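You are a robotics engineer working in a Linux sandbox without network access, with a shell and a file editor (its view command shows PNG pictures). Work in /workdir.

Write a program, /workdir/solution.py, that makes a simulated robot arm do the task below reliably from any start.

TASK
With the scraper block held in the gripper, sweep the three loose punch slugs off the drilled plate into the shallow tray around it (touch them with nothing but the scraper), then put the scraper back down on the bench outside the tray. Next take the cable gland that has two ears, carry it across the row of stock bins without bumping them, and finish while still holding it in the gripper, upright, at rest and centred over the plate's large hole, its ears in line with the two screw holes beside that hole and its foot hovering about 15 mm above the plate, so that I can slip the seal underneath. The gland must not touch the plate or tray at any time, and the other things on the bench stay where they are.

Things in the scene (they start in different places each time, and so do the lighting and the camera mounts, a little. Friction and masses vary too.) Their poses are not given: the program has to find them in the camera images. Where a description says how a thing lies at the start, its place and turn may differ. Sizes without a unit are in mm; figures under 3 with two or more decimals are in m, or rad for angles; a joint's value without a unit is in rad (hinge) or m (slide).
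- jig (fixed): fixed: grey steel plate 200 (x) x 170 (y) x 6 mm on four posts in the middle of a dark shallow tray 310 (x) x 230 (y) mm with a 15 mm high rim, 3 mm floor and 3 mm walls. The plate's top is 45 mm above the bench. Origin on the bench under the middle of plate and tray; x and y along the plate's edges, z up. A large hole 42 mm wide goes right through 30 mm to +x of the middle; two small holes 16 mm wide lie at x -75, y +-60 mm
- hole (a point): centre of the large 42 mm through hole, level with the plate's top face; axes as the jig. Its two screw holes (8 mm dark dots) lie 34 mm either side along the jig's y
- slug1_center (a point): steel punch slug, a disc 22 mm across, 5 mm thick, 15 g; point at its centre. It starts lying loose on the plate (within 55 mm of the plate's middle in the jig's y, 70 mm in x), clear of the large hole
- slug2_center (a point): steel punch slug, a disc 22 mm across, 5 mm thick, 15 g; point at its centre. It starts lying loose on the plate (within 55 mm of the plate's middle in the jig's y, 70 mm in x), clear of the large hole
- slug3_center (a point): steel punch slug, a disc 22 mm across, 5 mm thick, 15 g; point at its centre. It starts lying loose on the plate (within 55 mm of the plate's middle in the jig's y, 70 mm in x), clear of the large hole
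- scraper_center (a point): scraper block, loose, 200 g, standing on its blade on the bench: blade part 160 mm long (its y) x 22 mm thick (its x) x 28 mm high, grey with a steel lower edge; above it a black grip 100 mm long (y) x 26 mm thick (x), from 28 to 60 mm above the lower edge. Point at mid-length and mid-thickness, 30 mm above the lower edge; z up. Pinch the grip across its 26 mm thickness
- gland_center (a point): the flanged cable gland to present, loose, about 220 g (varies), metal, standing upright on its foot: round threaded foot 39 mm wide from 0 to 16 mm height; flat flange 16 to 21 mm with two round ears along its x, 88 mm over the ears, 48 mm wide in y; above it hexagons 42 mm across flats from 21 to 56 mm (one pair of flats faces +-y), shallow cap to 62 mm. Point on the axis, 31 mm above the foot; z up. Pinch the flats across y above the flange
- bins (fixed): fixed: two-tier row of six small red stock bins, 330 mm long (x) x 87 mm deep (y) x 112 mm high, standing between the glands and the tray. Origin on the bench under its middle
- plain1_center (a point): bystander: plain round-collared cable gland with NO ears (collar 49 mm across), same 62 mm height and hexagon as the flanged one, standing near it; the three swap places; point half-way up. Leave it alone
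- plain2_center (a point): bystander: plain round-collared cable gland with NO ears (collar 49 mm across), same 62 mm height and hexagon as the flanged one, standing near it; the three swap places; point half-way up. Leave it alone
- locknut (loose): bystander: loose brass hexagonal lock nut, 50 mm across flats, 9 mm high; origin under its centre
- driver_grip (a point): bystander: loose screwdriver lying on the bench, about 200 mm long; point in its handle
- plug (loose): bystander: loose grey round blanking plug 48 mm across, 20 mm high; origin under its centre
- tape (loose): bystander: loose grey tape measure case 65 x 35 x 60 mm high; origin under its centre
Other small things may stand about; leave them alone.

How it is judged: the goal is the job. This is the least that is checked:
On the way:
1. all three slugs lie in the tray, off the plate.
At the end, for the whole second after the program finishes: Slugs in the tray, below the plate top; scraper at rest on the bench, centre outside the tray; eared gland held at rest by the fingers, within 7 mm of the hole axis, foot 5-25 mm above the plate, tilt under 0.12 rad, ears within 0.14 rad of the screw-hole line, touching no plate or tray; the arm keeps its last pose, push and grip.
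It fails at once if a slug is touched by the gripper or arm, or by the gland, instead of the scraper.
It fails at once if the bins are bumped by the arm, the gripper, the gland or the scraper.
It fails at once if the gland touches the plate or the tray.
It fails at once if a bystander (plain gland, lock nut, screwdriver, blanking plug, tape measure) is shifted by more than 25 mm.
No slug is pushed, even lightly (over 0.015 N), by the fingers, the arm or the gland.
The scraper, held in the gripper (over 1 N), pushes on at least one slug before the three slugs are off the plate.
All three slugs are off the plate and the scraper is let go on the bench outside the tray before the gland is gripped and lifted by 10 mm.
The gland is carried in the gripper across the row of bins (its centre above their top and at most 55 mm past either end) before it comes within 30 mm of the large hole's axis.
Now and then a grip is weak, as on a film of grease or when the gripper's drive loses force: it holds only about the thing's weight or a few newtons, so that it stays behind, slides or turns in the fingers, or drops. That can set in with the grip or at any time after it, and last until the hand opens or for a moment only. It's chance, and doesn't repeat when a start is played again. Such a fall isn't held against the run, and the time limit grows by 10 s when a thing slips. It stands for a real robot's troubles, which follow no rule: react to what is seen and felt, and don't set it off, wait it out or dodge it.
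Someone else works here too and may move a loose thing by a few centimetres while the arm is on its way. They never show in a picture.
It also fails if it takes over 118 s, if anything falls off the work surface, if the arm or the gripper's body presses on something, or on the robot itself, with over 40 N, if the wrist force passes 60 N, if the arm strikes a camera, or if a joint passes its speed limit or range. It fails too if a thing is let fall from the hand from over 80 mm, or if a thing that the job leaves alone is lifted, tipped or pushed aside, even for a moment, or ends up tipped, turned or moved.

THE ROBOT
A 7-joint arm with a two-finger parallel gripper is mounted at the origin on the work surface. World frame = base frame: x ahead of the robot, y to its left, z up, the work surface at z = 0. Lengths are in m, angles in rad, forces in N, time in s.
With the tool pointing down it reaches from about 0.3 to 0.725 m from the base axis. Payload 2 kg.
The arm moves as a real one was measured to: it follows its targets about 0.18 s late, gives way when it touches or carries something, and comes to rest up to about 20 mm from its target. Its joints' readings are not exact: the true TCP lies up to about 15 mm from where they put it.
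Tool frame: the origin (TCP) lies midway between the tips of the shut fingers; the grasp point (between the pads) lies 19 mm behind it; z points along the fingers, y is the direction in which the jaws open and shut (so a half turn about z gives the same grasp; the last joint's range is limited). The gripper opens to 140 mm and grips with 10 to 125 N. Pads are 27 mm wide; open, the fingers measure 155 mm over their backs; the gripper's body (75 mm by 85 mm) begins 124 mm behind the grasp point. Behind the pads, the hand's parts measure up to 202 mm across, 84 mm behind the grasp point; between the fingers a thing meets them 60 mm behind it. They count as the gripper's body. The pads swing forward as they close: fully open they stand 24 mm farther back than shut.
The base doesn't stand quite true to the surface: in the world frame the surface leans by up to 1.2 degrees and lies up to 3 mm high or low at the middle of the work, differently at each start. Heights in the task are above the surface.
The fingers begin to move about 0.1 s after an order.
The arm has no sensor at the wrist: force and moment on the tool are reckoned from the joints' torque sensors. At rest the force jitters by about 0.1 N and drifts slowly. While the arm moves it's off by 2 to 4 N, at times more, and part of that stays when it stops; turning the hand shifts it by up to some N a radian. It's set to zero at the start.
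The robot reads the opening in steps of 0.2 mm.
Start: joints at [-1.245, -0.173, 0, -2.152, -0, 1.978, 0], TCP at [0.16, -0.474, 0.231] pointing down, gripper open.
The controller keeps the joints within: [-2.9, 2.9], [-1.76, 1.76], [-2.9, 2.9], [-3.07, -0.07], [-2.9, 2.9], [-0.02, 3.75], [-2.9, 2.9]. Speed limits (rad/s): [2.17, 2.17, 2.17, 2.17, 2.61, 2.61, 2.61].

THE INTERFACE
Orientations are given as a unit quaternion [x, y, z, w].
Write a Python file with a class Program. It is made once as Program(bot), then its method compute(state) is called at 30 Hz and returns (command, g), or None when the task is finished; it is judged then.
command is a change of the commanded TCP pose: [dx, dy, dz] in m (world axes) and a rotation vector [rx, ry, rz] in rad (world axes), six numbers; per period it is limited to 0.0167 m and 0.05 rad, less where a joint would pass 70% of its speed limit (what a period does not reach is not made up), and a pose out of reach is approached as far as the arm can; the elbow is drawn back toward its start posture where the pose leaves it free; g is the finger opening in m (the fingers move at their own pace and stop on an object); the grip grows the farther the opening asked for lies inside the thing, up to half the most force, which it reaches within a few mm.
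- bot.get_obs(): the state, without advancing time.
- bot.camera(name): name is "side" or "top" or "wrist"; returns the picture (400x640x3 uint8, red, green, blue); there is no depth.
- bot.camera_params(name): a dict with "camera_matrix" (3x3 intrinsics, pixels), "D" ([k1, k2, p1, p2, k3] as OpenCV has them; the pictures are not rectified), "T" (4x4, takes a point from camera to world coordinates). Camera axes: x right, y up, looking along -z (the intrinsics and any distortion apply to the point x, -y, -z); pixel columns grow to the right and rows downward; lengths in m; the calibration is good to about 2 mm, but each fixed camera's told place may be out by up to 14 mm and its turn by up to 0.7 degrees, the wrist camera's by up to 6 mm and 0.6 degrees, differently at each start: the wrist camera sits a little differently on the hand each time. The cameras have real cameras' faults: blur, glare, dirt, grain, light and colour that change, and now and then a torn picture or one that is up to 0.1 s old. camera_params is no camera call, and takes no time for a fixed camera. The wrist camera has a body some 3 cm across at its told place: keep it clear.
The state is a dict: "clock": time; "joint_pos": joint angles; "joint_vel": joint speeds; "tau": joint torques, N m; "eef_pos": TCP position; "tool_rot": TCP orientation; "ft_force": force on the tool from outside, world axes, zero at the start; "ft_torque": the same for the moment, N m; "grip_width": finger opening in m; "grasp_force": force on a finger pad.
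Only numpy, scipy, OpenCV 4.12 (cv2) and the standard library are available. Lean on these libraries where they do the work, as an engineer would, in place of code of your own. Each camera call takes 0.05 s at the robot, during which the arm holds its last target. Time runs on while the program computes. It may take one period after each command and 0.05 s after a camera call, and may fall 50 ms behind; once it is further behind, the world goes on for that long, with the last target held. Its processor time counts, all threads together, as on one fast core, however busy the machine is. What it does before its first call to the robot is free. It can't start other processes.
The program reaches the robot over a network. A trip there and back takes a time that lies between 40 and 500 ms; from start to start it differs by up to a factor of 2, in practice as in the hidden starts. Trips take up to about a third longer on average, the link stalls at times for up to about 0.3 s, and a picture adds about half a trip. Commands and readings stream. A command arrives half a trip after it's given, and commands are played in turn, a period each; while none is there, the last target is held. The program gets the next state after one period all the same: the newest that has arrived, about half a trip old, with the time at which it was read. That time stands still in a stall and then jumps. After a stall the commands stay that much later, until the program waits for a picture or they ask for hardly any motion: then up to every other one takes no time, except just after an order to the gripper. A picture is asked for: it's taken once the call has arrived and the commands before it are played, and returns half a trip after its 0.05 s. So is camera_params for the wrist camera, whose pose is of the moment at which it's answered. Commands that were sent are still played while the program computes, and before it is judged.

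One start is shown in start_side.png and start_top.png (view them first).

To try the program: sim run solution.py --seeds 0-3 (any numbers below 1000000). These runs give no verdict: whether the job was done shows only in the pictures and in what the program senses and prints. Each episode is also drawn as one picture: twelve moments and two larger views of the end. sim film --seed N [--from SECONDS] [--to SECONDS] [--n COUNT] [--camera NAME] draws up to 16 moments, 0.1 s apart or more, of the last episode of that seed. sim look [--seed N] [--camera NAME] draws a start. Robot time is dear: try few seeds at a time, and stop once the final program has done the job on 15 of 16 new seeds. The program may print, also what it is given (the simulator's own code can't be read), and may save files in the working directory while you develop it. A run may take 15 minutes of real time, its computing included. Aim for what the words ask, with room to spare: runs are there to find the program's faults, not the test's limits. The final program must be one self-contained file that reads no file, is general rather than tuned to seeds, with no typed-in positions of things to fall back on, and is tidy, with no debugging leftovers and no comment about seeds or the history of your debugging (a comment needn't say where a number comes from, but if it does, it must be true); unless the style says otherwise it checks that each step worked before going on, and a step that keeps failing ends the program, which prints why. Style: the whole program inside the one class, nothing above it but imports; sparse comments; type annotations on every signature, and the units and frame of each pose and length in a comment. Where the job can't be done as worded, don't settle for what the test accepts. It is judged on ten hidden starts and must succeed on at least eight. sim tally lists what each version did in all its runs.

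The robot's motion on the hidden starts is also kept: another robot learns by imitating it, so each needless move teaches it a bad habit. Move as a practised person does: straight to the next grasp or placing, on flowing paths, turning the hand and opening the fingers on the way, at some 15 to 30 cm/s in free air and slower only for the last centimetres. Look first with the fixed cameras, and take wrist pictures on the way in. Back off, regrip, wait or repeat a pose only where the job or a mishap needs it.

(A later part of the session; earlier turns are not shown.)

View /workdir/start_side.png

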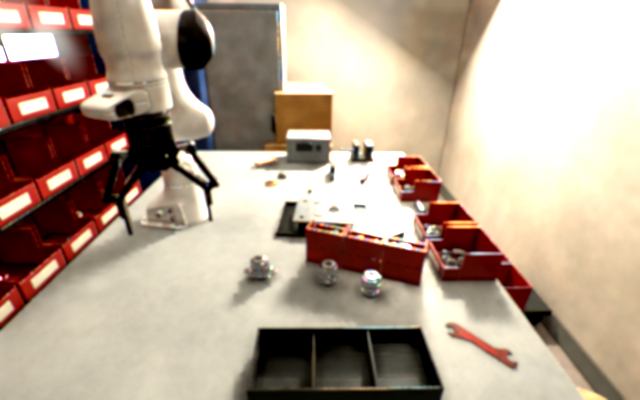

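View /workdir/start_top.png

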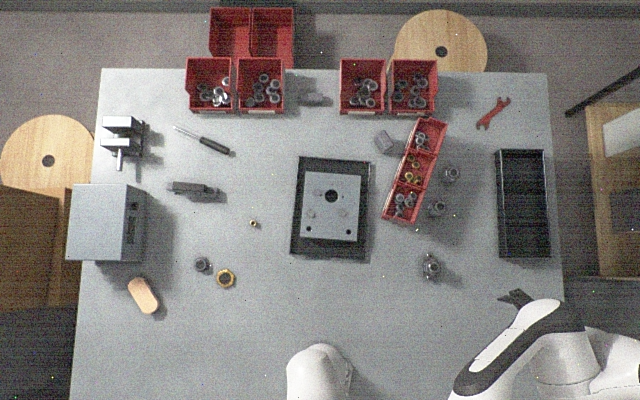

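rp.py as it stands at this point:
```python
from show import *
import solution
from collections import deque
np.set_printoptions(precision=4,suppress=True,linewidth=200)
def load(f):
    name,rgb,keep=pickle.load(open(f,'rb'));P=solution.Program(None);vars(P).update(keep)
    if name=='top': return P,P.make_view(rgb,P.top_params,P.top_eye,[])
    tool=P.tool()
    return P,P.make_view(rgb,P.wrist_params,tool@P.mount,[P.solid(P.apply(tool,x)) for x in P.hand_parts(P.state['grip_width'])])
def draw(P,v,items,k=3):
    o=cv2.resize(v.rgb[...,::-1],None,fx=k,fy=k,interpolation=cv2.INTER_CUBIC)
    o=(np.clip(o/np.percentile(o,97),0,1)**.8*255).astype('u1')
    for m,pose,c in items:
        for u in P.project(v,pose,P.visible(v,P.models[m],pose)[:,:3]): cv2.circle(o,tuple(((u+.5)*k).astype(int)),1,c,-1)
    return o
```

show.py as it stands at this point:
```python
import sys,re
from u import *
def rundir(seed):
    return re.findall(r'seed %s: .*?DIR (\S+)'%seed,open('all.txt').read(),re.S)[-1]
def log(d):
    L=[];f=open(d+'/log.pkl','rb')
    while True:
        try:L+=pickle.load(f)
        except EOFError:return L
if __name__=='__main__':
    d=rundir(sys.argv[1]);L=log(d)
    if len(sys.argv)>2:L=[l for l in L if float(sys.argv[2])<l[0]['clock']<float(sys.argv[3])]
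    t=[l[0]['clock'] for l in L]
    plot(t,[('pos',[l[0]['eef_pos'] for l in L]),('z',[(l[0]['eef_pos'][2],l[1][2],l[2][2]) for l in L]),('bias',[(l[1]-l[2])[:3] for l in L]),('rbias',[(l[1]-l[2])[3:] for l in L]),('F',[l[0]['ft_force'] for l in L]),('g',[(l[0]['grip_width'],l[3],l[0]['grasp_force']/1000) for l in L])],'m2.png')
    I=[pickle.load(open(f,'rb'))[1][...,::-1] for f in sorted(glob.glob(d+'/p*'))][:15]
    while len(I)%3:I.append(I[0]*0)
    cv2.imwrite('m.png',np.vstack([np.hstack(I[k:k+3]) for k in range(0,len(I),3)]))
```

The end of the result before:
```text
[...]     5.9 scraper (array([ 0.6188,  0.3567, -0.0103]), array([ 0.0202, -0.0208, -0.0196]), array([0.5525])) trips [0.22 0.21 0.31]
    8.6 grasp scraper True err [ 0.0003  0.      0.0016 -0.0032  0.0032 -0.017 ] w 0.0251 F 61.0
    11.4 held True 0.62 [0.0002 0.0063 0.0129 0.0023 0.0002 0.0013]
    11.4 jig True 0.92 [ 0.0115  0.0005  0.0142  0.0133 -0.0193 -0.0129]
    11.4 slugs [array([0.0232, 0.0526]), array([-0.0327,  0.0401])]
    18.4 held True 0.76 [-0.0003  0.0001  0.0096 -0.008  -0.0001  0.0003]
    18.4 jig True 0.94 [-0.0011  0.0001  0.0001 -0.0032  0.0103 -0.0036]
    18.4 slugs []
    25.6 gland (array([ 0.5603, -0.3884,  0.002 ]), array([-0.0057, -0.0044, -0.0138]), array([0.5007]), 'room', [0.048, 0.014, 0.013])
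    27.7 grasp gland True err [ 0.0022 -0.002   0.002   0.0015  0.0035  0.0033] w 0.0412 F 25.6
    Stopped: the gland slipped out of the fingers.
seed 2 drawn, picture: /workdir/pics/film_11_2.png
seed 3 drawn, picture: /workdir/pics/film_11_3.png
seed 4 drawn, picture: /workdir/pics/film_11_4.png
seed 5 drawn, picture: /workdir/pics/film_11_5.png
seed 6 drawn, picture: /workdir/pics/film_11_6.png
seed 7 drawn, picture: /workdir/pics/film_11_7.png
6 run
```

```bash
cd /workdir; python3 -c "
from rp import *
for sd,t0 in ((4,26.8),(7,27.2)):
  print(sd)
  for l in log(rundir(sd)):
    s=l[0]
    if t0<s['clock']:print('%.2f'%s['clock'],(s['eef_pos']*1e3).round(1),s['ft_force'].round(1),'%.4f %.1f %.3f'%(s['grip_width'],s['grasp_force'],l[3]))
"; sim film --seed 4 --from 26.5 --to 29.7 --n 12 --camera wrist; sim film --seed 7 --from 27 --to 30.3 --n 12 --camera wrist
```

```text
4
26.84 [ 592.9 -359.3   36.8] [7.4 3.9 0.6] 0.0659 0.0 0.036
26.86 [ 592.9 -359.3   36.9] [7.  3.8 0.6] 0.0659 0.0 0.031
26.87 [ 592.9 -359.3   36.9] [7.2 4.  0.5] 0.0659 0.0 0.026
26.90 [ 592.8 -359.2   37. ] [7.3 4.5 0.7] 0.0659 0.0 0.022
26.97 [ 592.6 -359.1   37.3] [7.1 3.8 0.2] 0.0659 0.0 0.022
27.00 [ 592.6 -359.1   37.5] [7.4 3.8 0.2] 0.0659 0.0 0.022
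27.03 [ 592.5 -359.    37.6] [7.1 4.  0.5] 0.0659 0.0 0.022
27.07 [ 592.5 -359.    37.8] [7.2 4.1 0.6] 0.0618 0.0 0.022
27.10 [ 592.4 -358.9   37.9] [7.7 4.2 1.2] 0.0569 0.0 0.022
27.14 [ 592.3 -358.9   38.1] [8.7 3.5 1.2] 0.0507 0.0 0.022
27.18 [ 592.2 -358.9   38.3] [8.1 4.6 1.6] 0.0457 0.0 0.022
27.18 [ 592.2 -358.9   38.3] [8.1 4.6 1.6] 0.0457 0.0 0.022
27.20 [ 592.1 -358.9   38.4] [9.8 3.9 0.4] 0.0420 2.5 0.022
27.27 [ 592.4 -358.9   39.5] [8.4 3.1 0.4] 0.0396 63.4 0.022
27.31 [ 592.1 -358.6   39.3] [8.5 3.6 0.2] 0.0396 63.4 0.022
27.34 [ 591.7 -358.3   38.8] [ 6.6  5.5 11.4] 0.0396 64.9 0.022
27.38 [ 591.7 -358.2   38.9] [9.1 3.5 1.2] 0.0396 63.5 0.022
27.39 [ 591.6 -358.2   38.8] [8.4 4.  3.7] 0.0396 63.7 0.022
27.43 [ 591.6 -358.1   38.8] [8.8 3.9 3. ] 0.0396 63.6 0.022
27.48 [ 591.5 -358.1   38.7] [8.8 3.2 1.2] 0.0413 18.5 0.022
27.51 [ 591.5 -358.    38.5] [8.5 3.3 2.4] 0.0417 8.2 0.022
27.54 [ 591.5 -358.    38.5] [8.7 3.1 2.1] 0.0417 6.4 0.022
27.57 [ 591.5 -358.    38.5] [8.7 3.  2.3] 0.0419 5.9 0.022
27.60 [ 591.5 -358.    38.5] [8.7 3.2 2.1] 0.0419 5.8 0.022
27.64 [ 591.5 -358.    38.5] [8.7 3.1 2.1] 0.0419 5.7 0.022
27.68 [ 591.5 -358.    38.5] [8.8 3.1 2. ] 0.0419 5.7 0.022
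27.71 [ 591.5 -358.1   38.5] [9.2 2.8 1.5] 0.0419 5.7 0.022
27.73 [ 591.5 -358.1   38.6] [9.  2.8 1.3] 0.0419 5.7 0.022
27.77 [ 591.5 -358.1   38.7] [8.3 3.1 0.8] 0.0419 5.7 0.022
27.81 [ 591.6 -358.2   39. ] [8.1 3.1 0.5] 0.0419 5.6 0.022
27.83 [ 591.7 -358.3   39.5] [8.5 3.4 0.6] 0.0419 5.6 0.022
27.87 [ 592.  -358.6   40.3] [7.7 3.5 0.3] 0.0419 5.5 0.022
27.89 [ 592.3 -358.8   41.3] [ 7.1  4.1 -0.4] 0.0419 5.3 0.022
27.94 [ 593.1 -359.6   43.9] [ 6.3  2.2 -0.7] 0.0419 5.0 0.022
27.98 [ 593.4 -360.3   46.3] [ 7.2  2.4 -2.2] 0.0419 4.8 0.022
27.99 [ 593.5 -360.5   47.7] [ 7.2  2.6 -1.6] 0.0419 4.6 0.022
28.02 [ 593.3 -361.1   50.8] [ 8.1  2.6 -2.8] 0.0419 4.3 0.022
28.06 [ 592.9 -361.7   54.5] [ 7.7  4.2 -3. ] 0.0417 3.9 0.022
28.11 [ 592.5 -363.1   61.3] [ 8.6  4.  -3. ] 0.0417 4.4 0.022
28.14 [ 592.1 -364.1   66.5] [ 7.8  3.1 -3.1] 0.0412 4.8 0.022
28.18 [ 591.4 -365.1   72. ] [ 8.7  2.7 -1.2] 0.0284 0.0 0.022
7
27.23 [ 563.8 -390.    41. ] [ 1.2 -2.6  0.9] 0.0659 0.0 0.056
27.26 [ 563.7 -390.    39.4] [ 0.6 -3.6  0.6] 0.0659 0.0 0.051
27.30 [ 563.6 -390.    37.4] [ 1.2 -2.9  1.3] 0.0659 0.0 0.046
27.33 [ 563.4 -390.    35.9] [ 0.9 -1.3  0.7] 0.0659 0.0 0.041
27.37 [ 563.2 -390.    34.5] [ 1.4 -2.6 -0.1] 0.0659 0.0 0.036
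27.39 [ 563.1 -389.9   33.5] [ 0.7 -1.8 -0.4] 0.0659 0.0 0.031
27.43 [ 562.9 -389.9   32.5] [-0.1 -1.8 -0.2] 0.0659 0.0 0.026
27.47 [ 562.7 -389.8   31.5] [-0.3 -1.7 -0.1] 0.0659 0.0 0.022
27.50 [ 562.5 -389.8   31. ] [ 0.1 -0.9 -0.2] 0.0659 0.0 0.022
27.53 [ 562.5 -389.8   30.6] [-0.4 -1.6 -0.4] 0.0659 0.0 0.022
27.57 [ 562.5 -389.8   30.4] [-0.1 -1.6 -0. ] 0.0637 0.0 0.022
27.60 [ 562.5 -389.9   30.3] [ 0.1 -1.5  0.3] 0.0604 0.0 0.022
27.63 [ 562.6 -390.    30.2] [-3.1 -0.2  2. ] 0.0555 0.9 0.022
27.66 [ 562.5 -390.    30.1] [-0.2 -2.1  0.2] 0.0519 0.0 0.022
27.69 [ 562.3 -390.1   30. ] [ 0.1 -2.1  0.5] 0.0469 0.0 0.022
27.73 [ 562.5 -390.4   30. ] [-3.9  0.6 19.5] 0.0412 25.6 0.022
27.77 [ 562.9 -390.7   30.9] [-0.  -2.4 -0.5] 0.0398 63.5 0.022
27.80 [ 563.  -390.7   30.9] [ 0.4 -3.2 -1. ] 0.0398 63.5 0.022
27.83 [ 562.8 -390.4   30.4] [-0.2 -2.4  1.5] 0.0398 63.9 0.022
27.86 [ 562.8 -390.4   30.4] [ 0.7 -2.7 -0.4] 0.0398 63.7 0.022
27.86 [ 562.8 -390.4   30.4] [ 0.7 -2.7 -0.4] 0.0398 63.7 0.022
27.86 [ 562.8 -390.4   30.4] [ 0.7 -2.7 -0.4] 0.0398 63.7 0.022
27.95 [ 563.  -390.5   30.3] [-0.2 -2.5  2.8] 0.0398 65.2 0.022
27.98 [ 563.  -390.5   30.3] [ 0.8 -3.   0.5] 0.0407 44.8 0.022
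28.01 [ 563.  -390.5   30.2] [ 0.5 -2.7  1.6] 0.0412 25.3 0.022
28.07 [ 563.  -390.5   30.1] [ 0.1 -2.6  2.7] 0.0413 20.2 0.022
28.10 [ 563.  -390.5   30. ] [-0.1 -2.8  2.9] 0.0413 19.8 0.022
28.12 [ 563.  -390.5   30. ] [-0.2 -2.6  2.7] 0.0413 19.8 0.022
28.14 [ 563.  -390.6   30. ] [-0.2 -2.6  2.9] 0.0413 19.7 0.022
28.18 [ 563.  -390.6   29.9] [-0.2 -2.4  3.2] 0.0413 19.7 0.022
28.22 [ 563.  -390.6   29.9] [-0.1 -2.5  3. ] 0.0413 19.7 0.022
28.27 [ 563.  -390.6   30. ] [ 0.3 -2.9  1.5] 0.0413 19.6 0.022
28.30 [ 563.  -390.6   30. ] [ 0.7 -2.6  0.3] 0.0413 19.5 0.022
28.33 [ 563.  -390.6   30.1] [ 0.8 -2.7 -0.7] 0.0413 19.4 0.022
28.37 [ 563.1 -390.6   30.3] [ 0.2 -2.7 -1.4] 0.0413 19.3 0.022
28.40 [ 563.3 -390.7   30.7] [-0.2 -2.1 -2.1] 0.0413 19.1 0.022
28.43 [ 563.6 -390.9   31.6] [-0.4 -2.8 -2.5] 0.0413 18.8 0.022
28.47 [ 564.  -391.2   32.9] [-0.9 -2.  -2.4] 0.0413 18.2 0.022
28.50 [ 564.6 -391.6   34.9] [ 0.3 -1.3 -1.3] 0.0413 17.3 0.022
28.53 [ 565.1 -391.9   37.5] [-0.7 -0.1 -2.9] 0.0413 16.2 0.022
28.57 [ 565.3 -392.1   40.8] [ 0.1 -1.  -3. ] 0.0413 15.0 0.022
28.60 [ 565.3 -392.    44.8] [ 0.2 -0.8 -3.9] 0.0413 13.7 0.022
28.63 [ 565.2 -391.8   49.5] [ 0.1 -0.7 -2.6] 0.0413 12.3 0.022
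28.67 [ 564.9 -391.6   54.7] [ 0.3 -1.7 -2.4] 0.0408 16.6 0.022
28.70 [ 564.6 -391.2   60.3] [ 0.3 -1.2 -0.1] 0.0389 13.9 0.022
28.73 [ 564.9 -391.1   66.5] [-0.6 -1.2 -2. ] 0.0258 0.0 0.022
picture: /workdir/pics/part_0_4.png
picture: /workdir/pics/part_1_7.png
```

```bash
cd /workdir; python3 -c "
from rp import *
out=[]
for sd in (2,6,7):
  d=rundir(sd);row=[]
  for k in (3,4,5):
    P,v=load(d+'/p0%d.pkl'%k)
    if P.held: P.find_held(v);r=P.tool()@P.in_hand;print(P.untwist(P.DOWN@P.in_hand))
    else:
      r=P.find_scraper(v,P.scrapers[0]);print([s[:2,3] for s in P.scrapers],r)
    o=draw(P,v,[('scraper',r,(0,255,0))] if r is not None else [])
    row.append(cv2.resize(o[:,400:1600],(720,720),interpolation=cv2.INTER_AREA))
  out.append(np.hstack(row))
cv2.imwrite('m3.png',np.vstack(out))
"; python3 show.py 7 5 22
```

View /workdir/m3.png

View /workdir/m2.png

```text
[array([0.2783, 0.3075]), array([0.4632, 0.4125]), array([0.5177, 0.4829]), array([0.4386, 0.3338]), array([0.2395, 0.5005])] None
[array([0.4632, 0.4125]), array([0.5177, 0.4829]), array([0.4386, 0.3338]), array([0.2395, 0.5005])] [[-0.5343 -0.8453  0.      0.4787]
 [ 0.8453 -0.5343  0.      0.3986]
 [ 0.      0.      1.      0.0075]
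 [ 0.      0.      0.      1.    ]]
[-0.0057  0.0001 -0.0339 -0.0116 -0.0124  1.5714]
[array([0.5056, 0.3002]), array([0.3009, 0.453 ]), array([ 0.4362, -0.1726]), array([0.234 , 0.4919]), array([ 0.558 , -0.1605]), array([ 0.5042, -0.158 ])] [[-0.846  -0.5332  0.      0.5234]
 [ 0.5332 -0.846   0.      0.3046]
 [ 0.      0.      1.      0.0056]
 [ 0.      0.      0.      1.    ]]
[ 0.0012 -0.0001 -0.0413 -0.0045 -0.0034  1.572 ]
[ 0.0021  0.0001 -0.0446 -0.004  -0.0018  1.5734]
[array([0.6013, 0.3336]), array([0.3048, 0.4658]), array([ 0.4803, -0.0776]), array([0.5447, 0.4813]), array([0.3648, 0.4245])] [[-0.1302 -0.9915  0.      0.6188]
 [ 0.9915 -0.1302  0.      0.3567]
 [ 0.      0.      1.     -0.0104]
 [ 0.      0.      0.      1.    ]]
[-0.0065 -0.     -0.0187  0.0021  0.0022  1.5707]
[-0.0066 -0.0002 -0.0092 -0.0046 -0.0045  1.5723]
```

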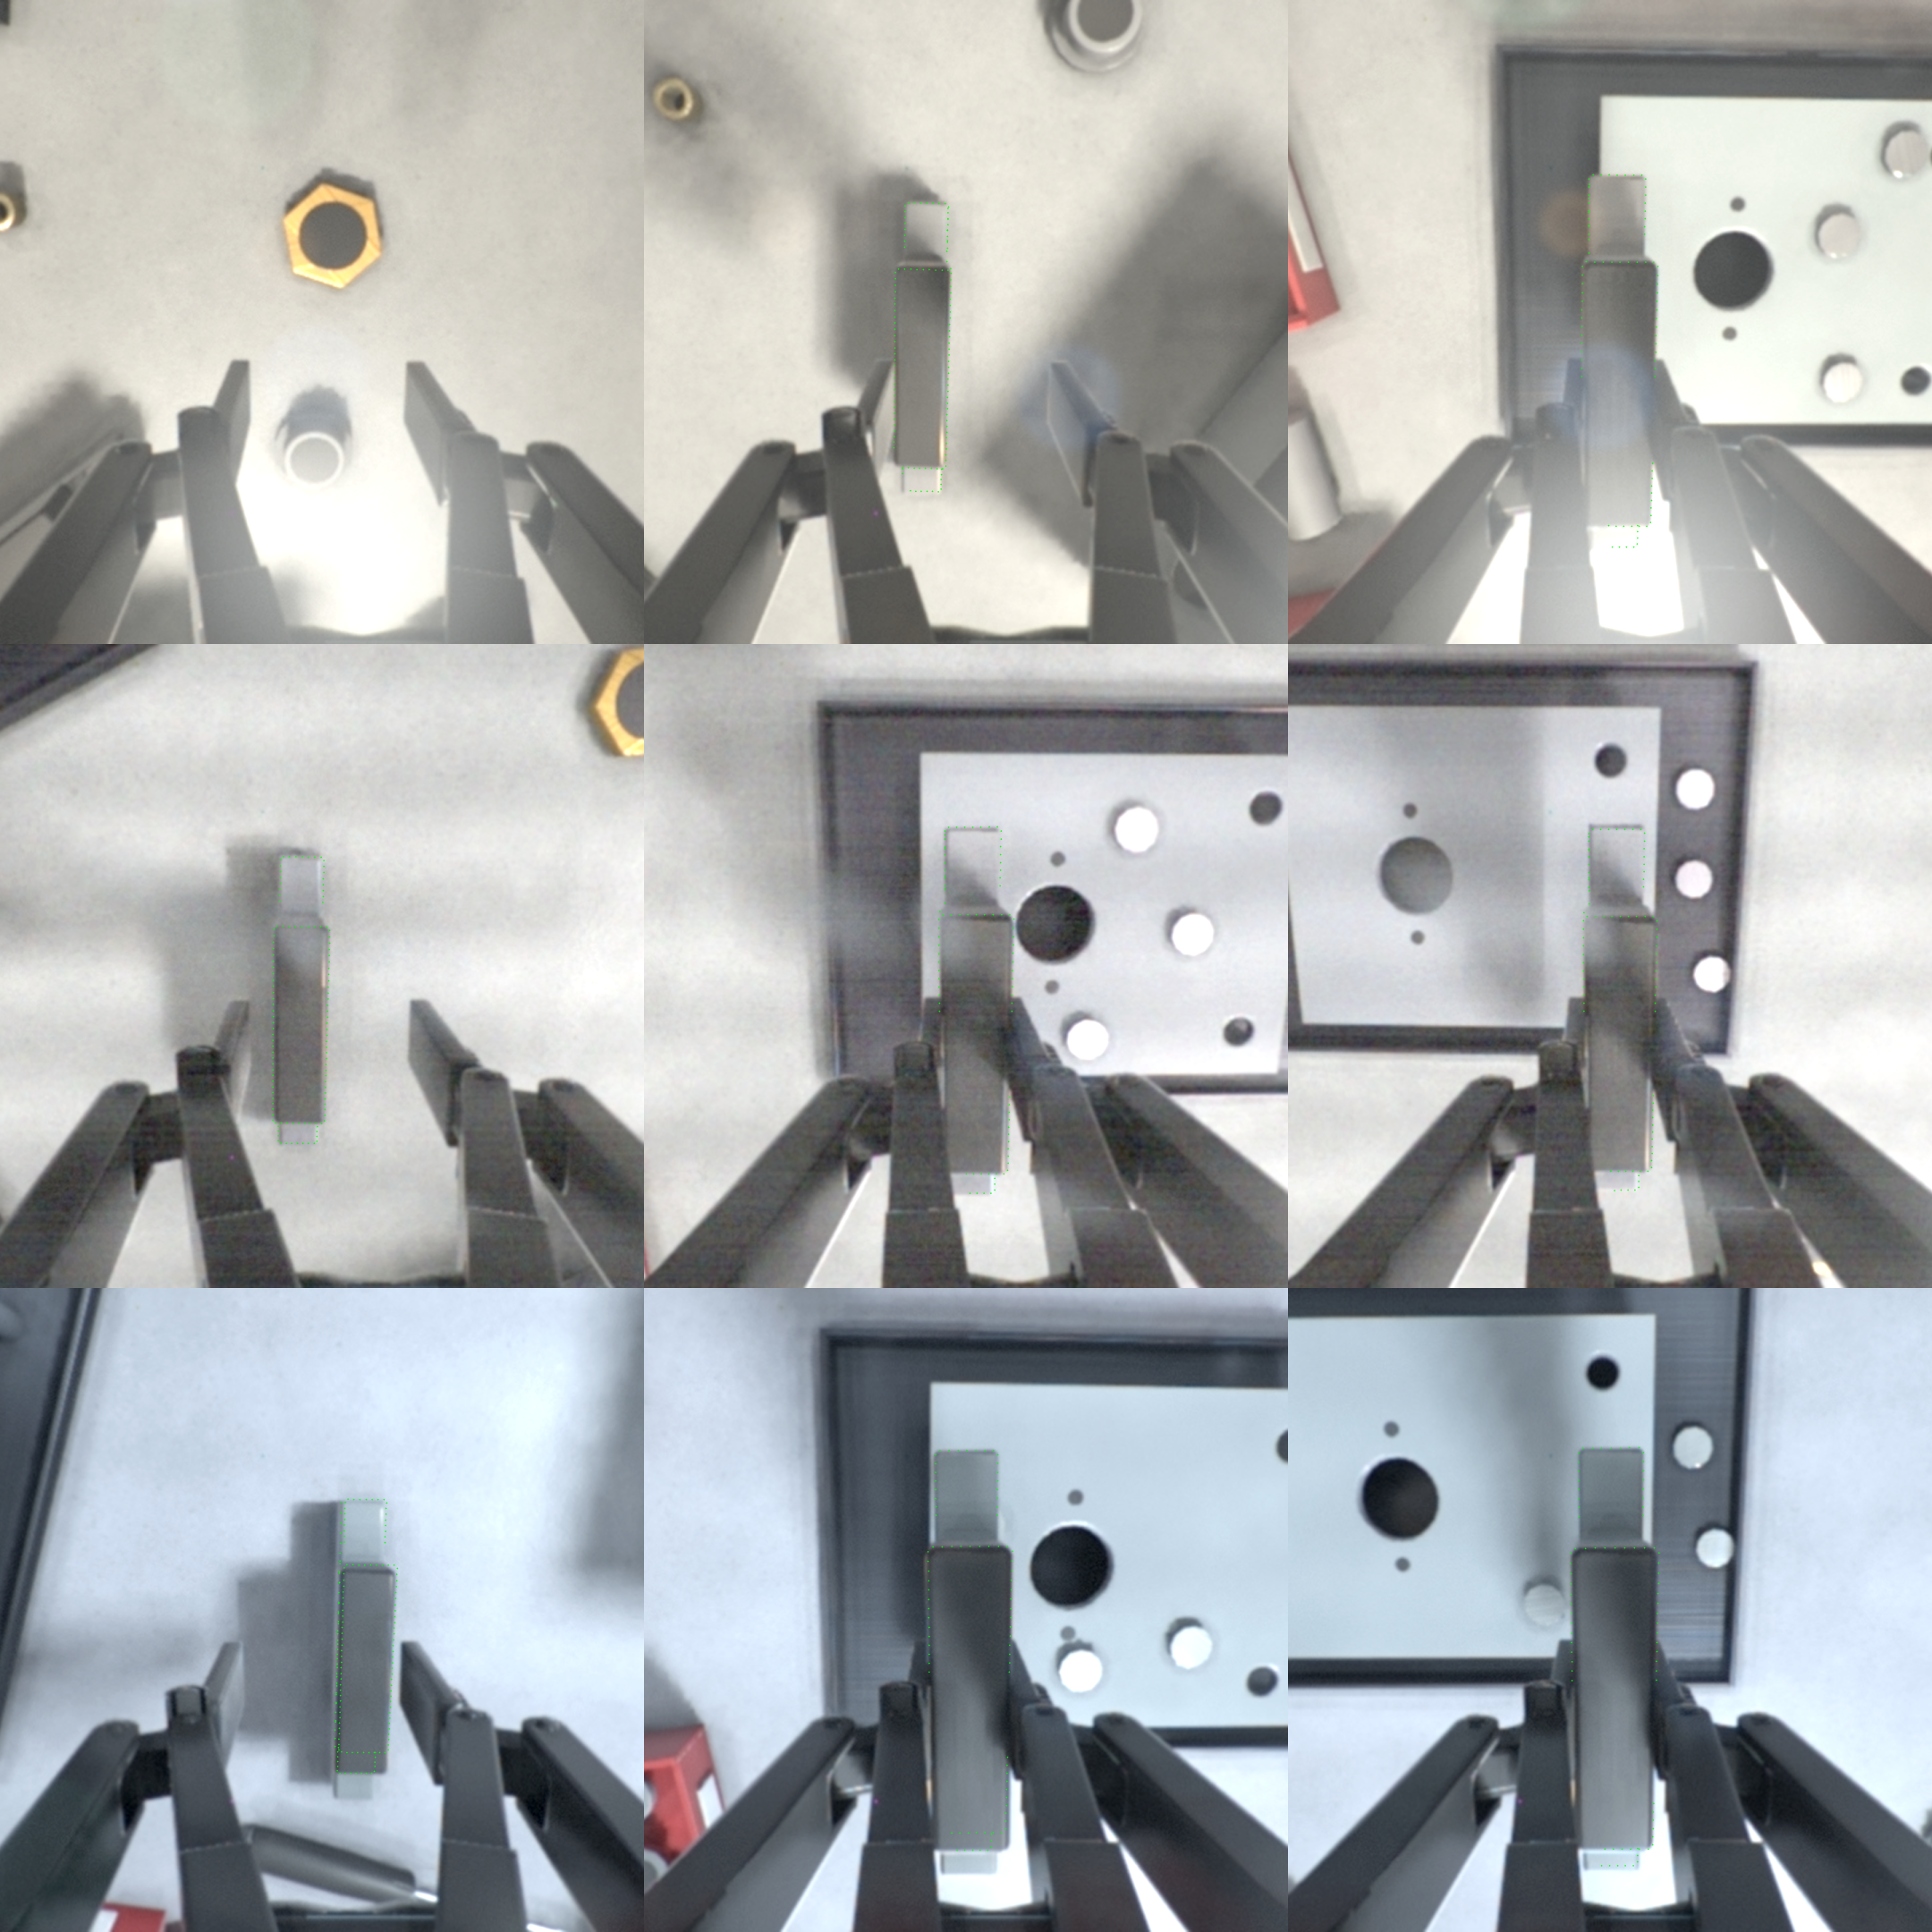

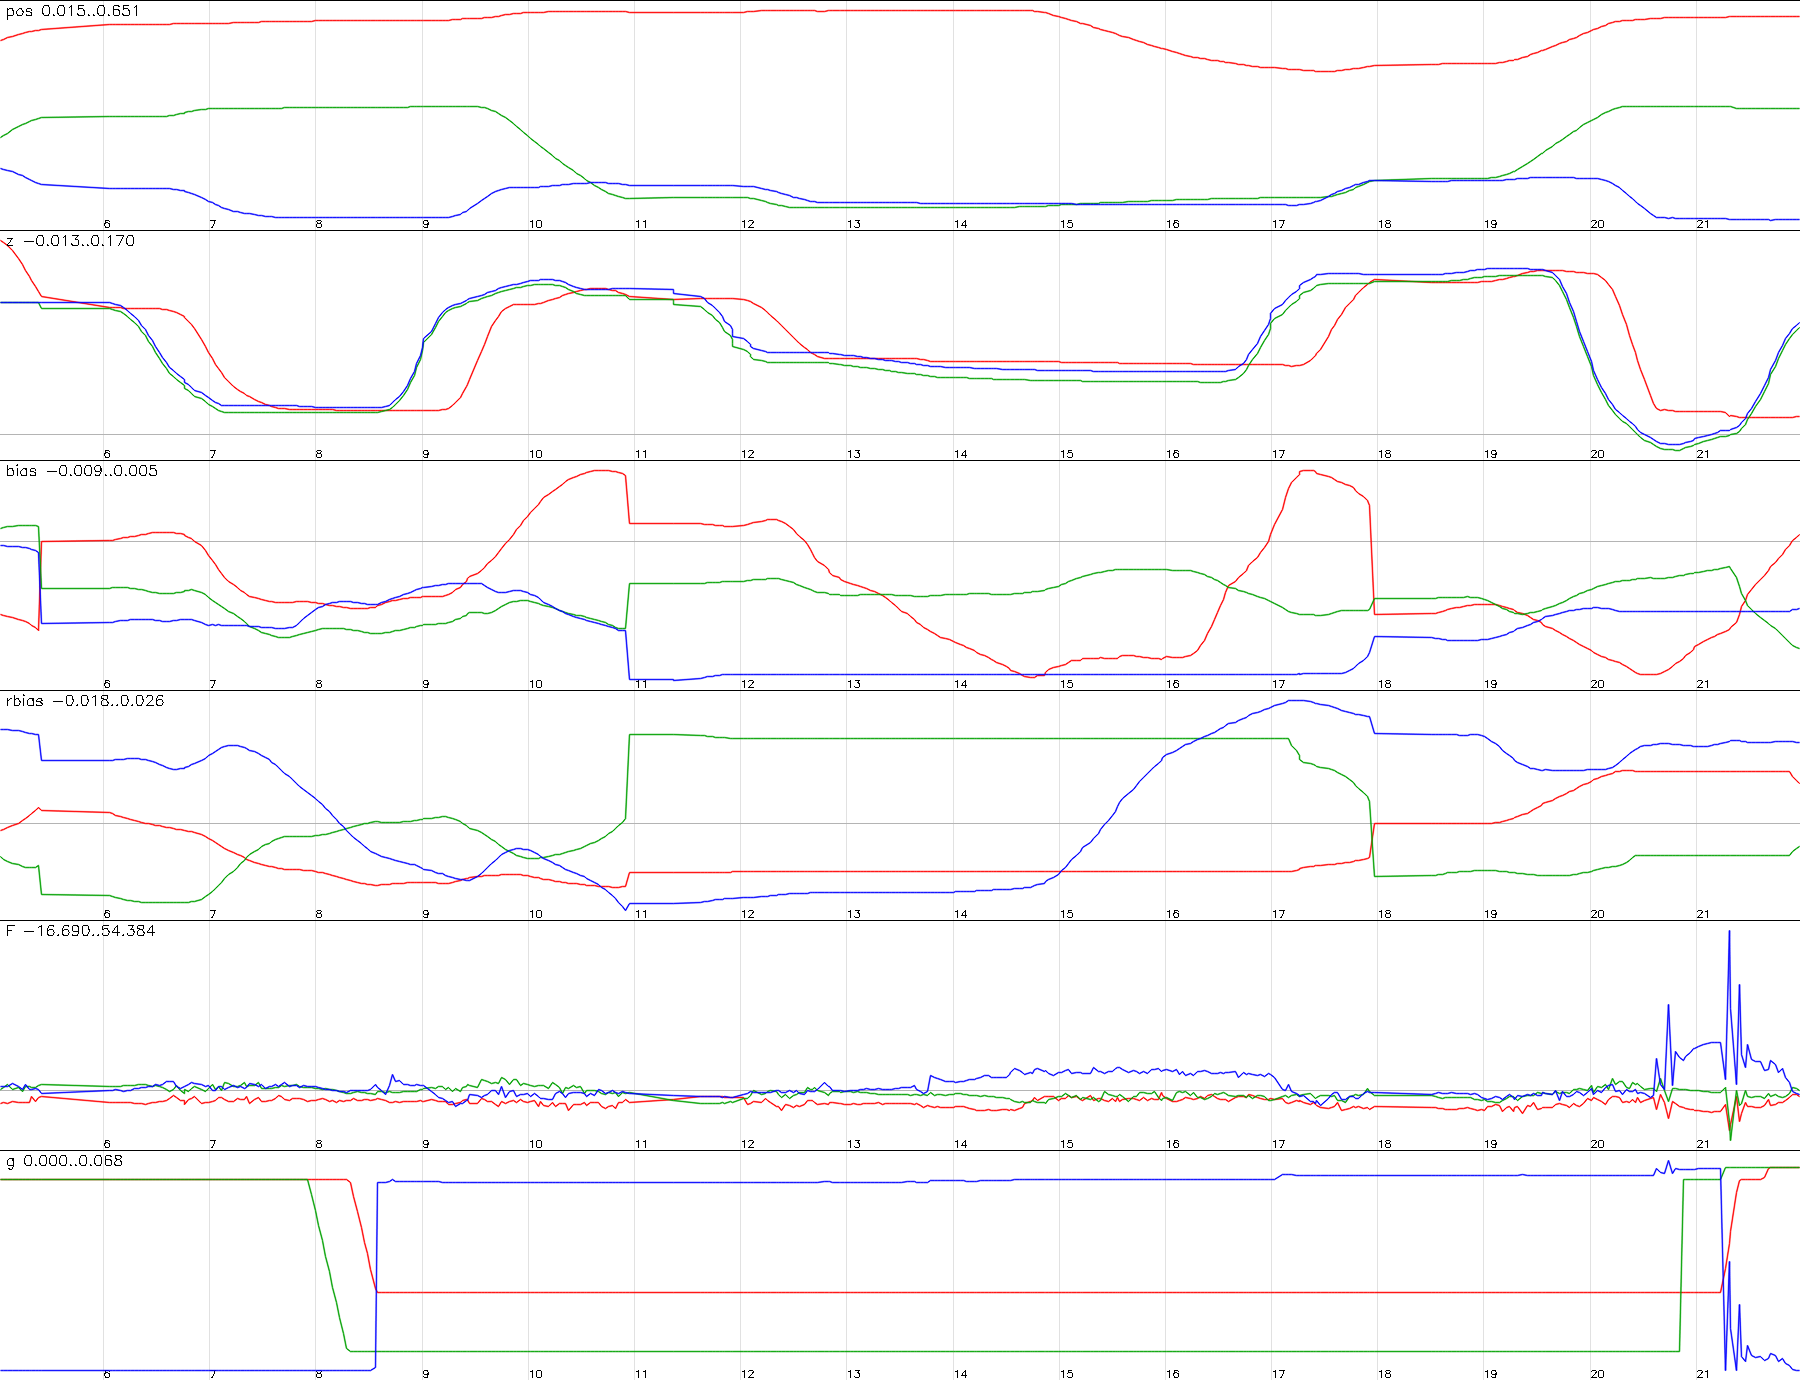

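```bash
cd /workdir; sim film --seed 7 --from 13.5 --to 19.5 --n 16 --camera wrist
```

View /workdir/pics/part_2_7.png

```text
picture: /workdir/pics/part_2_7.png
```

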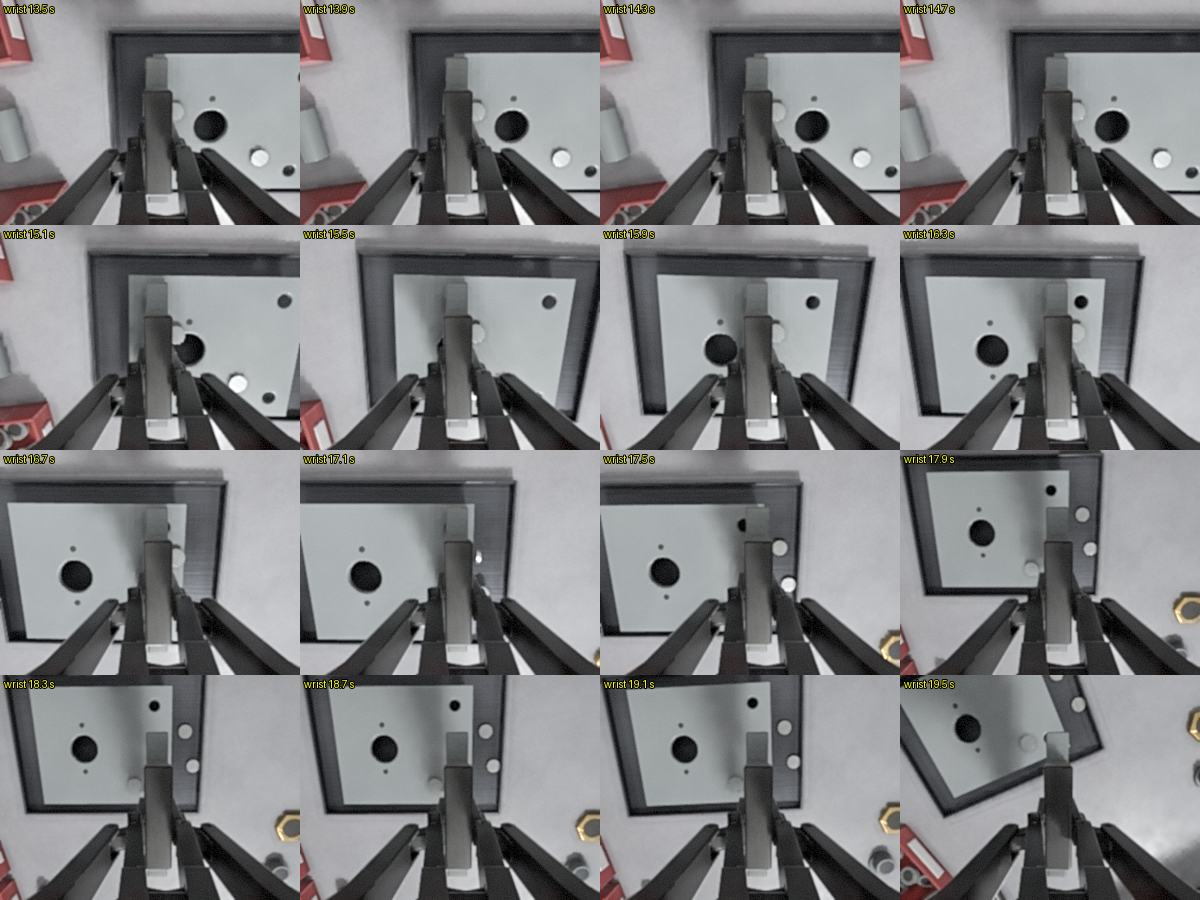

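```bash
cd /workdir; cat > t5.py <<'E'
from rp import *
from scipy.spatial.transform import Rotation as R
for sd in sys.argv[1:]:
  d=rundir(sd);Ps=[load(f)[0] for f in sorted(glob.glob(d+'/p*'))];i=[k for k,P in enumerate(Ps) if P.held=='scraper'];P0,P=Ps[i[0]],Ps[i[1]]
  print(sd,'in hand',P.untwist(P.DOWN@P.in_hand))
  L=[l for l in log(d) if P0.state['clock']<l[0]['clock']<P.state['clock']]
  J=P.jig@P.frame(z=.045)
  for k in range(0,len(L)-10,10):
    P.state=L[k+5][0];B=np.linalg.inv(J)@P.tool()@P.in_hand;e=P.apply(B,np.array([[0,-.08,0],[0,.08,0]]));e=e[np.argsort(e[:,1])]
    F=np.mean([l[0]['ft_force'] for l in L[k:k+10]],0)@J[:3,:3];M=np.mean([l[0]['ft_torque'] for l in L[k:k+10]],0)@J[:3,:3]
    print('  %.1f'%P.state['clock'],(B[:2,3]*1e3).round(0),'ends z',(e[:,2]*1e3).round(1),'F',F.round(1),'M',M.round(2),'tilterr',(P.stance(P.tool(),0)-L[k+5][1])[3:5].round(3))
E
python3 t5.py 7 2 5 6
```

```text
7 in hand [-0.0064  0.0002 -0.0187  0.0017  0.0019  1.5721]
  11.8 [85. 28.] ends z [45.1 42.8] F [-1.4 -4.6 -1.9] M [-0.61 -0.06  0.31] tilterr [-0.008  0.031]
  12.1 [88. 26.] ends z [42.2 40.5] F [-3.  -2.5 -0.9] M [-0.34  0.18  0.3 ] tilterr [-0.007  0.03 ]
  12.5 [97. -1.] ends z [13.9 13.5] F [-4.9 -2.  -0.4] M [-0.28  0.5   0.33] tilterr [-0.003 -0.003]
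  12.8 [94. -2.] ends z [-7.9 -8.1] F [-3.9 -0.7  0.6] M [-0.14  0.4   0.23] tilterr [-0.002 -0.001]
  13.1 [95. -2.] ends z [-7.9 -7.9] F [-4.3 -1.3  0.4] M [-0.26  0.42  0.28] tilterr [-0.001 -0.003]
  13.5 [95. -1.] ends z [-7.9 -7.8] F [-4.1 -2.   0.8] M [-0.33  0.42  0.29] tilterr [ 0.    -0.003]
  13.8 [95. -1.] ends z [-10.5 -10.2] F [-4.9 -2.2  2.2] M [-0.47  0.61  0.32] tilterr [ 0.001 -0.004]
  14.1 [96. -1.] ends z [-10.4 -10.4] F [-5.5 -2.2  3.6] M [-0.59  0.77  0.3 ] tilterr [-0.    -0.004]
  14.5 [96. -1.] ends z [-10.5 -10.6] F [-6.  -3.3  5.3] M [-0.89  0.88  0.36] tilterr [-0.002 -0.005]
  14.8 [94.  0.] ends z [-10.9 -10.8] F [-2.7 -4.2  6.5] M [-1.44 -0.05  0.48] tilterr [-0.002 -0.02 ]
  15.1 [66.  3.] ends z [-10.8 -10.7] F [-2.1 -2.4  6.2] M [-1.04 -0.18  0.43] tilterr [-0.003 -0.026]
  15.5 [31.  2.] ends z [-10.7 -10.5] F [-2.4 -2.4  6.9] M [-0.97 -0.12  0.45] tilterr [-0.002 -0.025]
  15.8 [-3.  1.] ends z [-10.7 -10.2] F [-2.5 -1.9  6.8] M [-0.92 -0.14  0.42] tilterr [ 0.    -0.025]
  16.1 [-36.   0.] ends z [-10.5  -9.8] F [-2.2 -1.9  6.3] M [-0.84 -0.17  0.37] tilterr [ 0.001 -0.024]
  16.5 [-57.  -0.] ends z [-10.5  -9.8] F [-2.  -2.   6.2] M [-0.87 -0.2   0.38] tilterr [ 0.001 -0.023]
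  16.8 [-73.  -1.] ends z [-10.5  -9.9] F [-1.9 -2.2  5.6] M [-0.98 -0.21  0.4 ] tilterr [ 0.    -0.023]
  17.1 [-83.  -1.] ends z [-11.1 -10.4] F [-2.9 -2.8  2.2] M [-0.73  0.07  0.37] tilterr [ 0.001 -0.02 ]
  17.4 [-90.  -1.] ends z [-0.9 -0.1] F [-4.5 -2.5 -2.7] M [-0.44  0.43  0.33] tilterr [ 0.003 -0.009]
  17.8 [-85.  30.] ends z [48.9 50.3] F [-5.4 -2.7 -1.6] M [-0.48  0.55  0.41] tilterr [ 0.005 -0.022]
2 in hand [-0.0057  0.0001 -0.034  -0.0115 -0.0124  1.5714]
  13.4 [96. 35.] ends z [43. 44.] F [-4.1 -0.5 -2.2] M [-0.03 -0.32 -0.07] tilterr [0.003 0.004]
  13.7 [96. 34.] ends z [42.  43.1] F [-2.9  1.1 -2.3] M [-0.01 -0.23  0.03] tilterr [0.012 0.021]
  14.0 [100.  11.] ends z [28.  28.8] F [-2.4  1.4 -1.4] M [-0.14 -0.32  0.11] tilterr [0.011 0.021]
  14.4 [100.   1.] ends z [-6.3 -5.8] F [-2.8  0.7  1.1] M [-0.47 -0.24  0.06] tilterr [0.008 0.021]
  14.7 [101.   3.] ends z [-6.2 -5.3] F [-2.3  0.6  1.7] M [-0.6  -0.18  0.08] tilterr [0.01  0.016]
  15.1 [101.   3.] ends z [-6.4 -5. ] F [-2.2  0.8  3.1] M [-0.71 -0.38  0.11] tilterr [0.012 0.015]
  15.4 [83.  4.] ends z [-6.1 -3.8] F [-0.4  1.5  4. ] M [-0.64 -0.67  0.2 ] tilterr [0.015 0.003]
  15.7 [49.  4.] ends z [-6.  -3.1] F [-1.4  1.3  3.2] M [-0.6  -0.58  0.16] tilterr [0.02  0.004]
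  16.0 [17.  3.] ends z [-5.9 -2.4] F [-0.6  1.2  4.6] M [-0.64 -0.68  0.17] tilterr [0.023 0.004]
  16.4 [-17.   2.] ends z [-5.7 -2. ] F [0.1 0.9 3.8] M [-0.66 -0.62  0.16] tilterr [0.024 0.004]
  16.7 [-49.   2.] ends z [-5.4 -1.7] F [-0.7  0.5  3.8] M [-0.63 -0.6   0.12] tilterr [0.025 0.004]
  17.1 [-68.   1.] ends z [-5.3 -1.5] F [-0.8  0.7  3.7] M [-0.64 -0.6   0.13] tilterr [0.026 0.004]
  17.4 [-80.   0.] ends z [-5.3 -1.4] F [-0.7  1.1  3.3] M [-0.64 -0.55  0.16] tilterr [0.025 0.003]
  17.7 [-88.  -0.] ends z [-7.4 -3.7] F [-1.1  0.9  1.4] M [-0.17 -0.31  0.06] tilterr [0.025 0.008]
  18.1 [-92.   0.] ends z [6.1 9.6] F [-2.3  0.5 -3.4] M [-0.22 -0.16  0.07] tilterr [0.026 0.013]
5 in hand [-0.0055  0.0001 -0.0346 -0.0059 -0.005   1.5729]
  10.9 [90. 28.] ends z [40.3 39.2] F [ 2.3 -6.9 -1.7] M [-2.17 -0.82  1.51] tilterr [-0.001  0.004]
  11.2 [90. 27.] ends z [39.4 38.3] F [ 2.4 -5.8 -1.8] M [-1.85 -0.95  1.44] tilterr [-0.005  0.015]
  11.6 [99.  4.] ends z [18.  16.7] F [ 2.3 -5.8 -0.5] M [-1.86 -0.64  1.21] tilterr [-0.006  0.018]
  11.9 [100.   1.] ends z [-3.6 -4.8] F [ 0.9 -6.4  2.2] M [-2.3  -0.31  1.3 ] tilterr [-0.005  0.018]
  12.2 [100.   1.] ends z [-3.6 -4.8] F [ 1.5 -5.9  0.8] M [-2.03 -0.6   1.27] tilterr [-0.005  0.017]
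  12.6 [100.   1.] ends z [-3.8 -4.9] F [ 1.1 -5.9  1.9] M [-2.12 -0.44  1.27] tilterr [-0.005  0.017]
  12.9 [100.   1.] ends z [-4.1 -5.2] F [ 0.5 -5.8  4.7] M [-2.37 -0.07  1.22] tilterr [-0.005  0.016]
  13.2 [99.  1.] ends z [-4.7 -5.3] F [ 3.6 -7.4  6.5] M [-3.03 -1.14  1.58] tilterr [-0.003  0.01 ]
  13.6 [77.  3.] ends z [-4.3 -4.2] F [ 4.6 -6.8  6. ] M [-2.82 -1.68  1.61] tilterr [ 0.001 -0.003]
  13.9 [44.  3.] ends z [-4.2 -4. ] F [ 5.1 -6.3  6.7] M [-2.73 -1.75  1.65] tilterr [ 0.001 -0.002]
  14.2 [12.  2.] ends z [-4.  -3.7] F [ 4.7 -6.2  6.2] M [-2.64 -1.72  1.56] tilterr [ 0.002 -0.   ]
  14.6 [-23.   1.] ends z [-3.8 -3.5] F [ 4.6 -6.5  6.3] M [-2.75 -1.66  1.6 ] tilterr [0.002 0.001]
  14.9 [-52.   1.] ends z [-3.6 -3.3] F [ 3.8 -6.2  7.5] M [-2.8  -1.22  1.51] tilterr [0.002 0.002]
  15.2 [-70.  -0.] ends z [-3.5 -3.3] F [ 3.9 -5.5  6.2] M [-2.42 -1.44  1.38] tilterr [0.002 0.002]
  15.6 [-83.  -1.] ends z [-3.3 -3.3] F [ 4.4 -6.2  4.6] M [-2.44 -1.66  1.59] tilterr [0.    0.003]
  15.9 [-85.  -1.] ends z [-4.1 -3.9] F [ 3.6 -7.1  2.4] M [-2.48 -1.18  1.63] tilterr [0.002 0.004]
  16.2 [-90.   0.] ends z [14.4 14.5] F [ 2.8 -7.7 -4.1] M [-2.11 -1.28  1.59] tilterr [0.002 0.011]
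6 in hand [ 0.0012 -0.0001 -0.0412 -0.0046 -0.0035  1.572 ]
  10.2 [78. 31.] ends z [41.8 41.9] F [-6.  -5.8 -1.2] M [-1.05  0.64 -1.42] tilterr [0.001 0.005]
  10.5 [78. 31.] ends z [41.8 41.9] F [-6.4 -5.7 -0.5] M [-1.09  0.66 -1.49] tilterr [0.002 0.022]
  10.9 [93.  9.] ends z [24.  24.4] F [-6.  -7.3 -0.9] M [-1.27  0.66 -1.59] tilterr [0.002 0.003]
  11.2 [100.   2.] ends z [-3.7 -3.5] F [-4.9 -7.6  2.1] M [-1.53  0.53 -1.58] tilterr [0.002 0.   ]
  11.6 [102.   2.] ends z [-3.6 -3.3] F [-5.3 -7.3  4.8] M [-1.65  0.71 -1.59] tilterr [ 0.001 -0.005]
  11.9 [102.   2.] ends z [-3.9 -3.6] F [-4.8 -7.3  6. ] M [-1.71  0.59 -1.6 ] tilterr [ 0.002 -0.006]
  12.2 [90.  2.] ends z [-3.8 -2.7] F [-2.7 -8.1  6.2] M [-1.87 -0.04 -1.54] tilterr [ 0.005 -0.023]
  12.6 [56.  3.] ends z [-3.3 -1.5] F [-2.2 -7.9  6. ] M [-1.83 -0.11 -1.39] tilterr [ 0.01  -0.023]
  12.9 [26.  4.] ends z [-3.1 -0.6] F [-2.1 -7.1  5.7] M [-1.67 -0.04 -1.3 ] tilterr [ 0.014 -0.023]
  13.2 [-6.  4.] ends z [-2.7  0.4] F [-2.2 -7.8  6.2] M [-1.81 -0.08 -1.4 ] tilterr [ 0.018 -0.024]
  13.6 [-38.   4.] ends z [-2.3  1.3] F [-2.4 -8.   6.8] M [-1.89 -0.13 -1.46] tilterr [ 0.021 -0.025]
  13.9 [-60.   4.] ends z [-1.9  1.9] F [-2.3 -7.6  6.6] M [-1.77 -0.08 -1.41] tilterr [ 0.022 -0.027]
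  14.2 [-75.   3.] ends z [-1.7  2.2] F [-2.1 -6.5  6.7] M [-1.59 -0.14 -1.25] tilterr [ 0.023 -0.027]
  14.5 [-85.   2.] ends z [-3.2  0.8] F [-3.9 -6.8  5.7] M [-1.32  0.18 -1.47] tilterr [ 0.023 -0.025]
  14.9 [-97.   2.] ends z [ 8.  11.8] F [-5.  -7.2  0. ] M [-1.18  0.57 -1.57] tilterr [ 0.024 -0.004]
```

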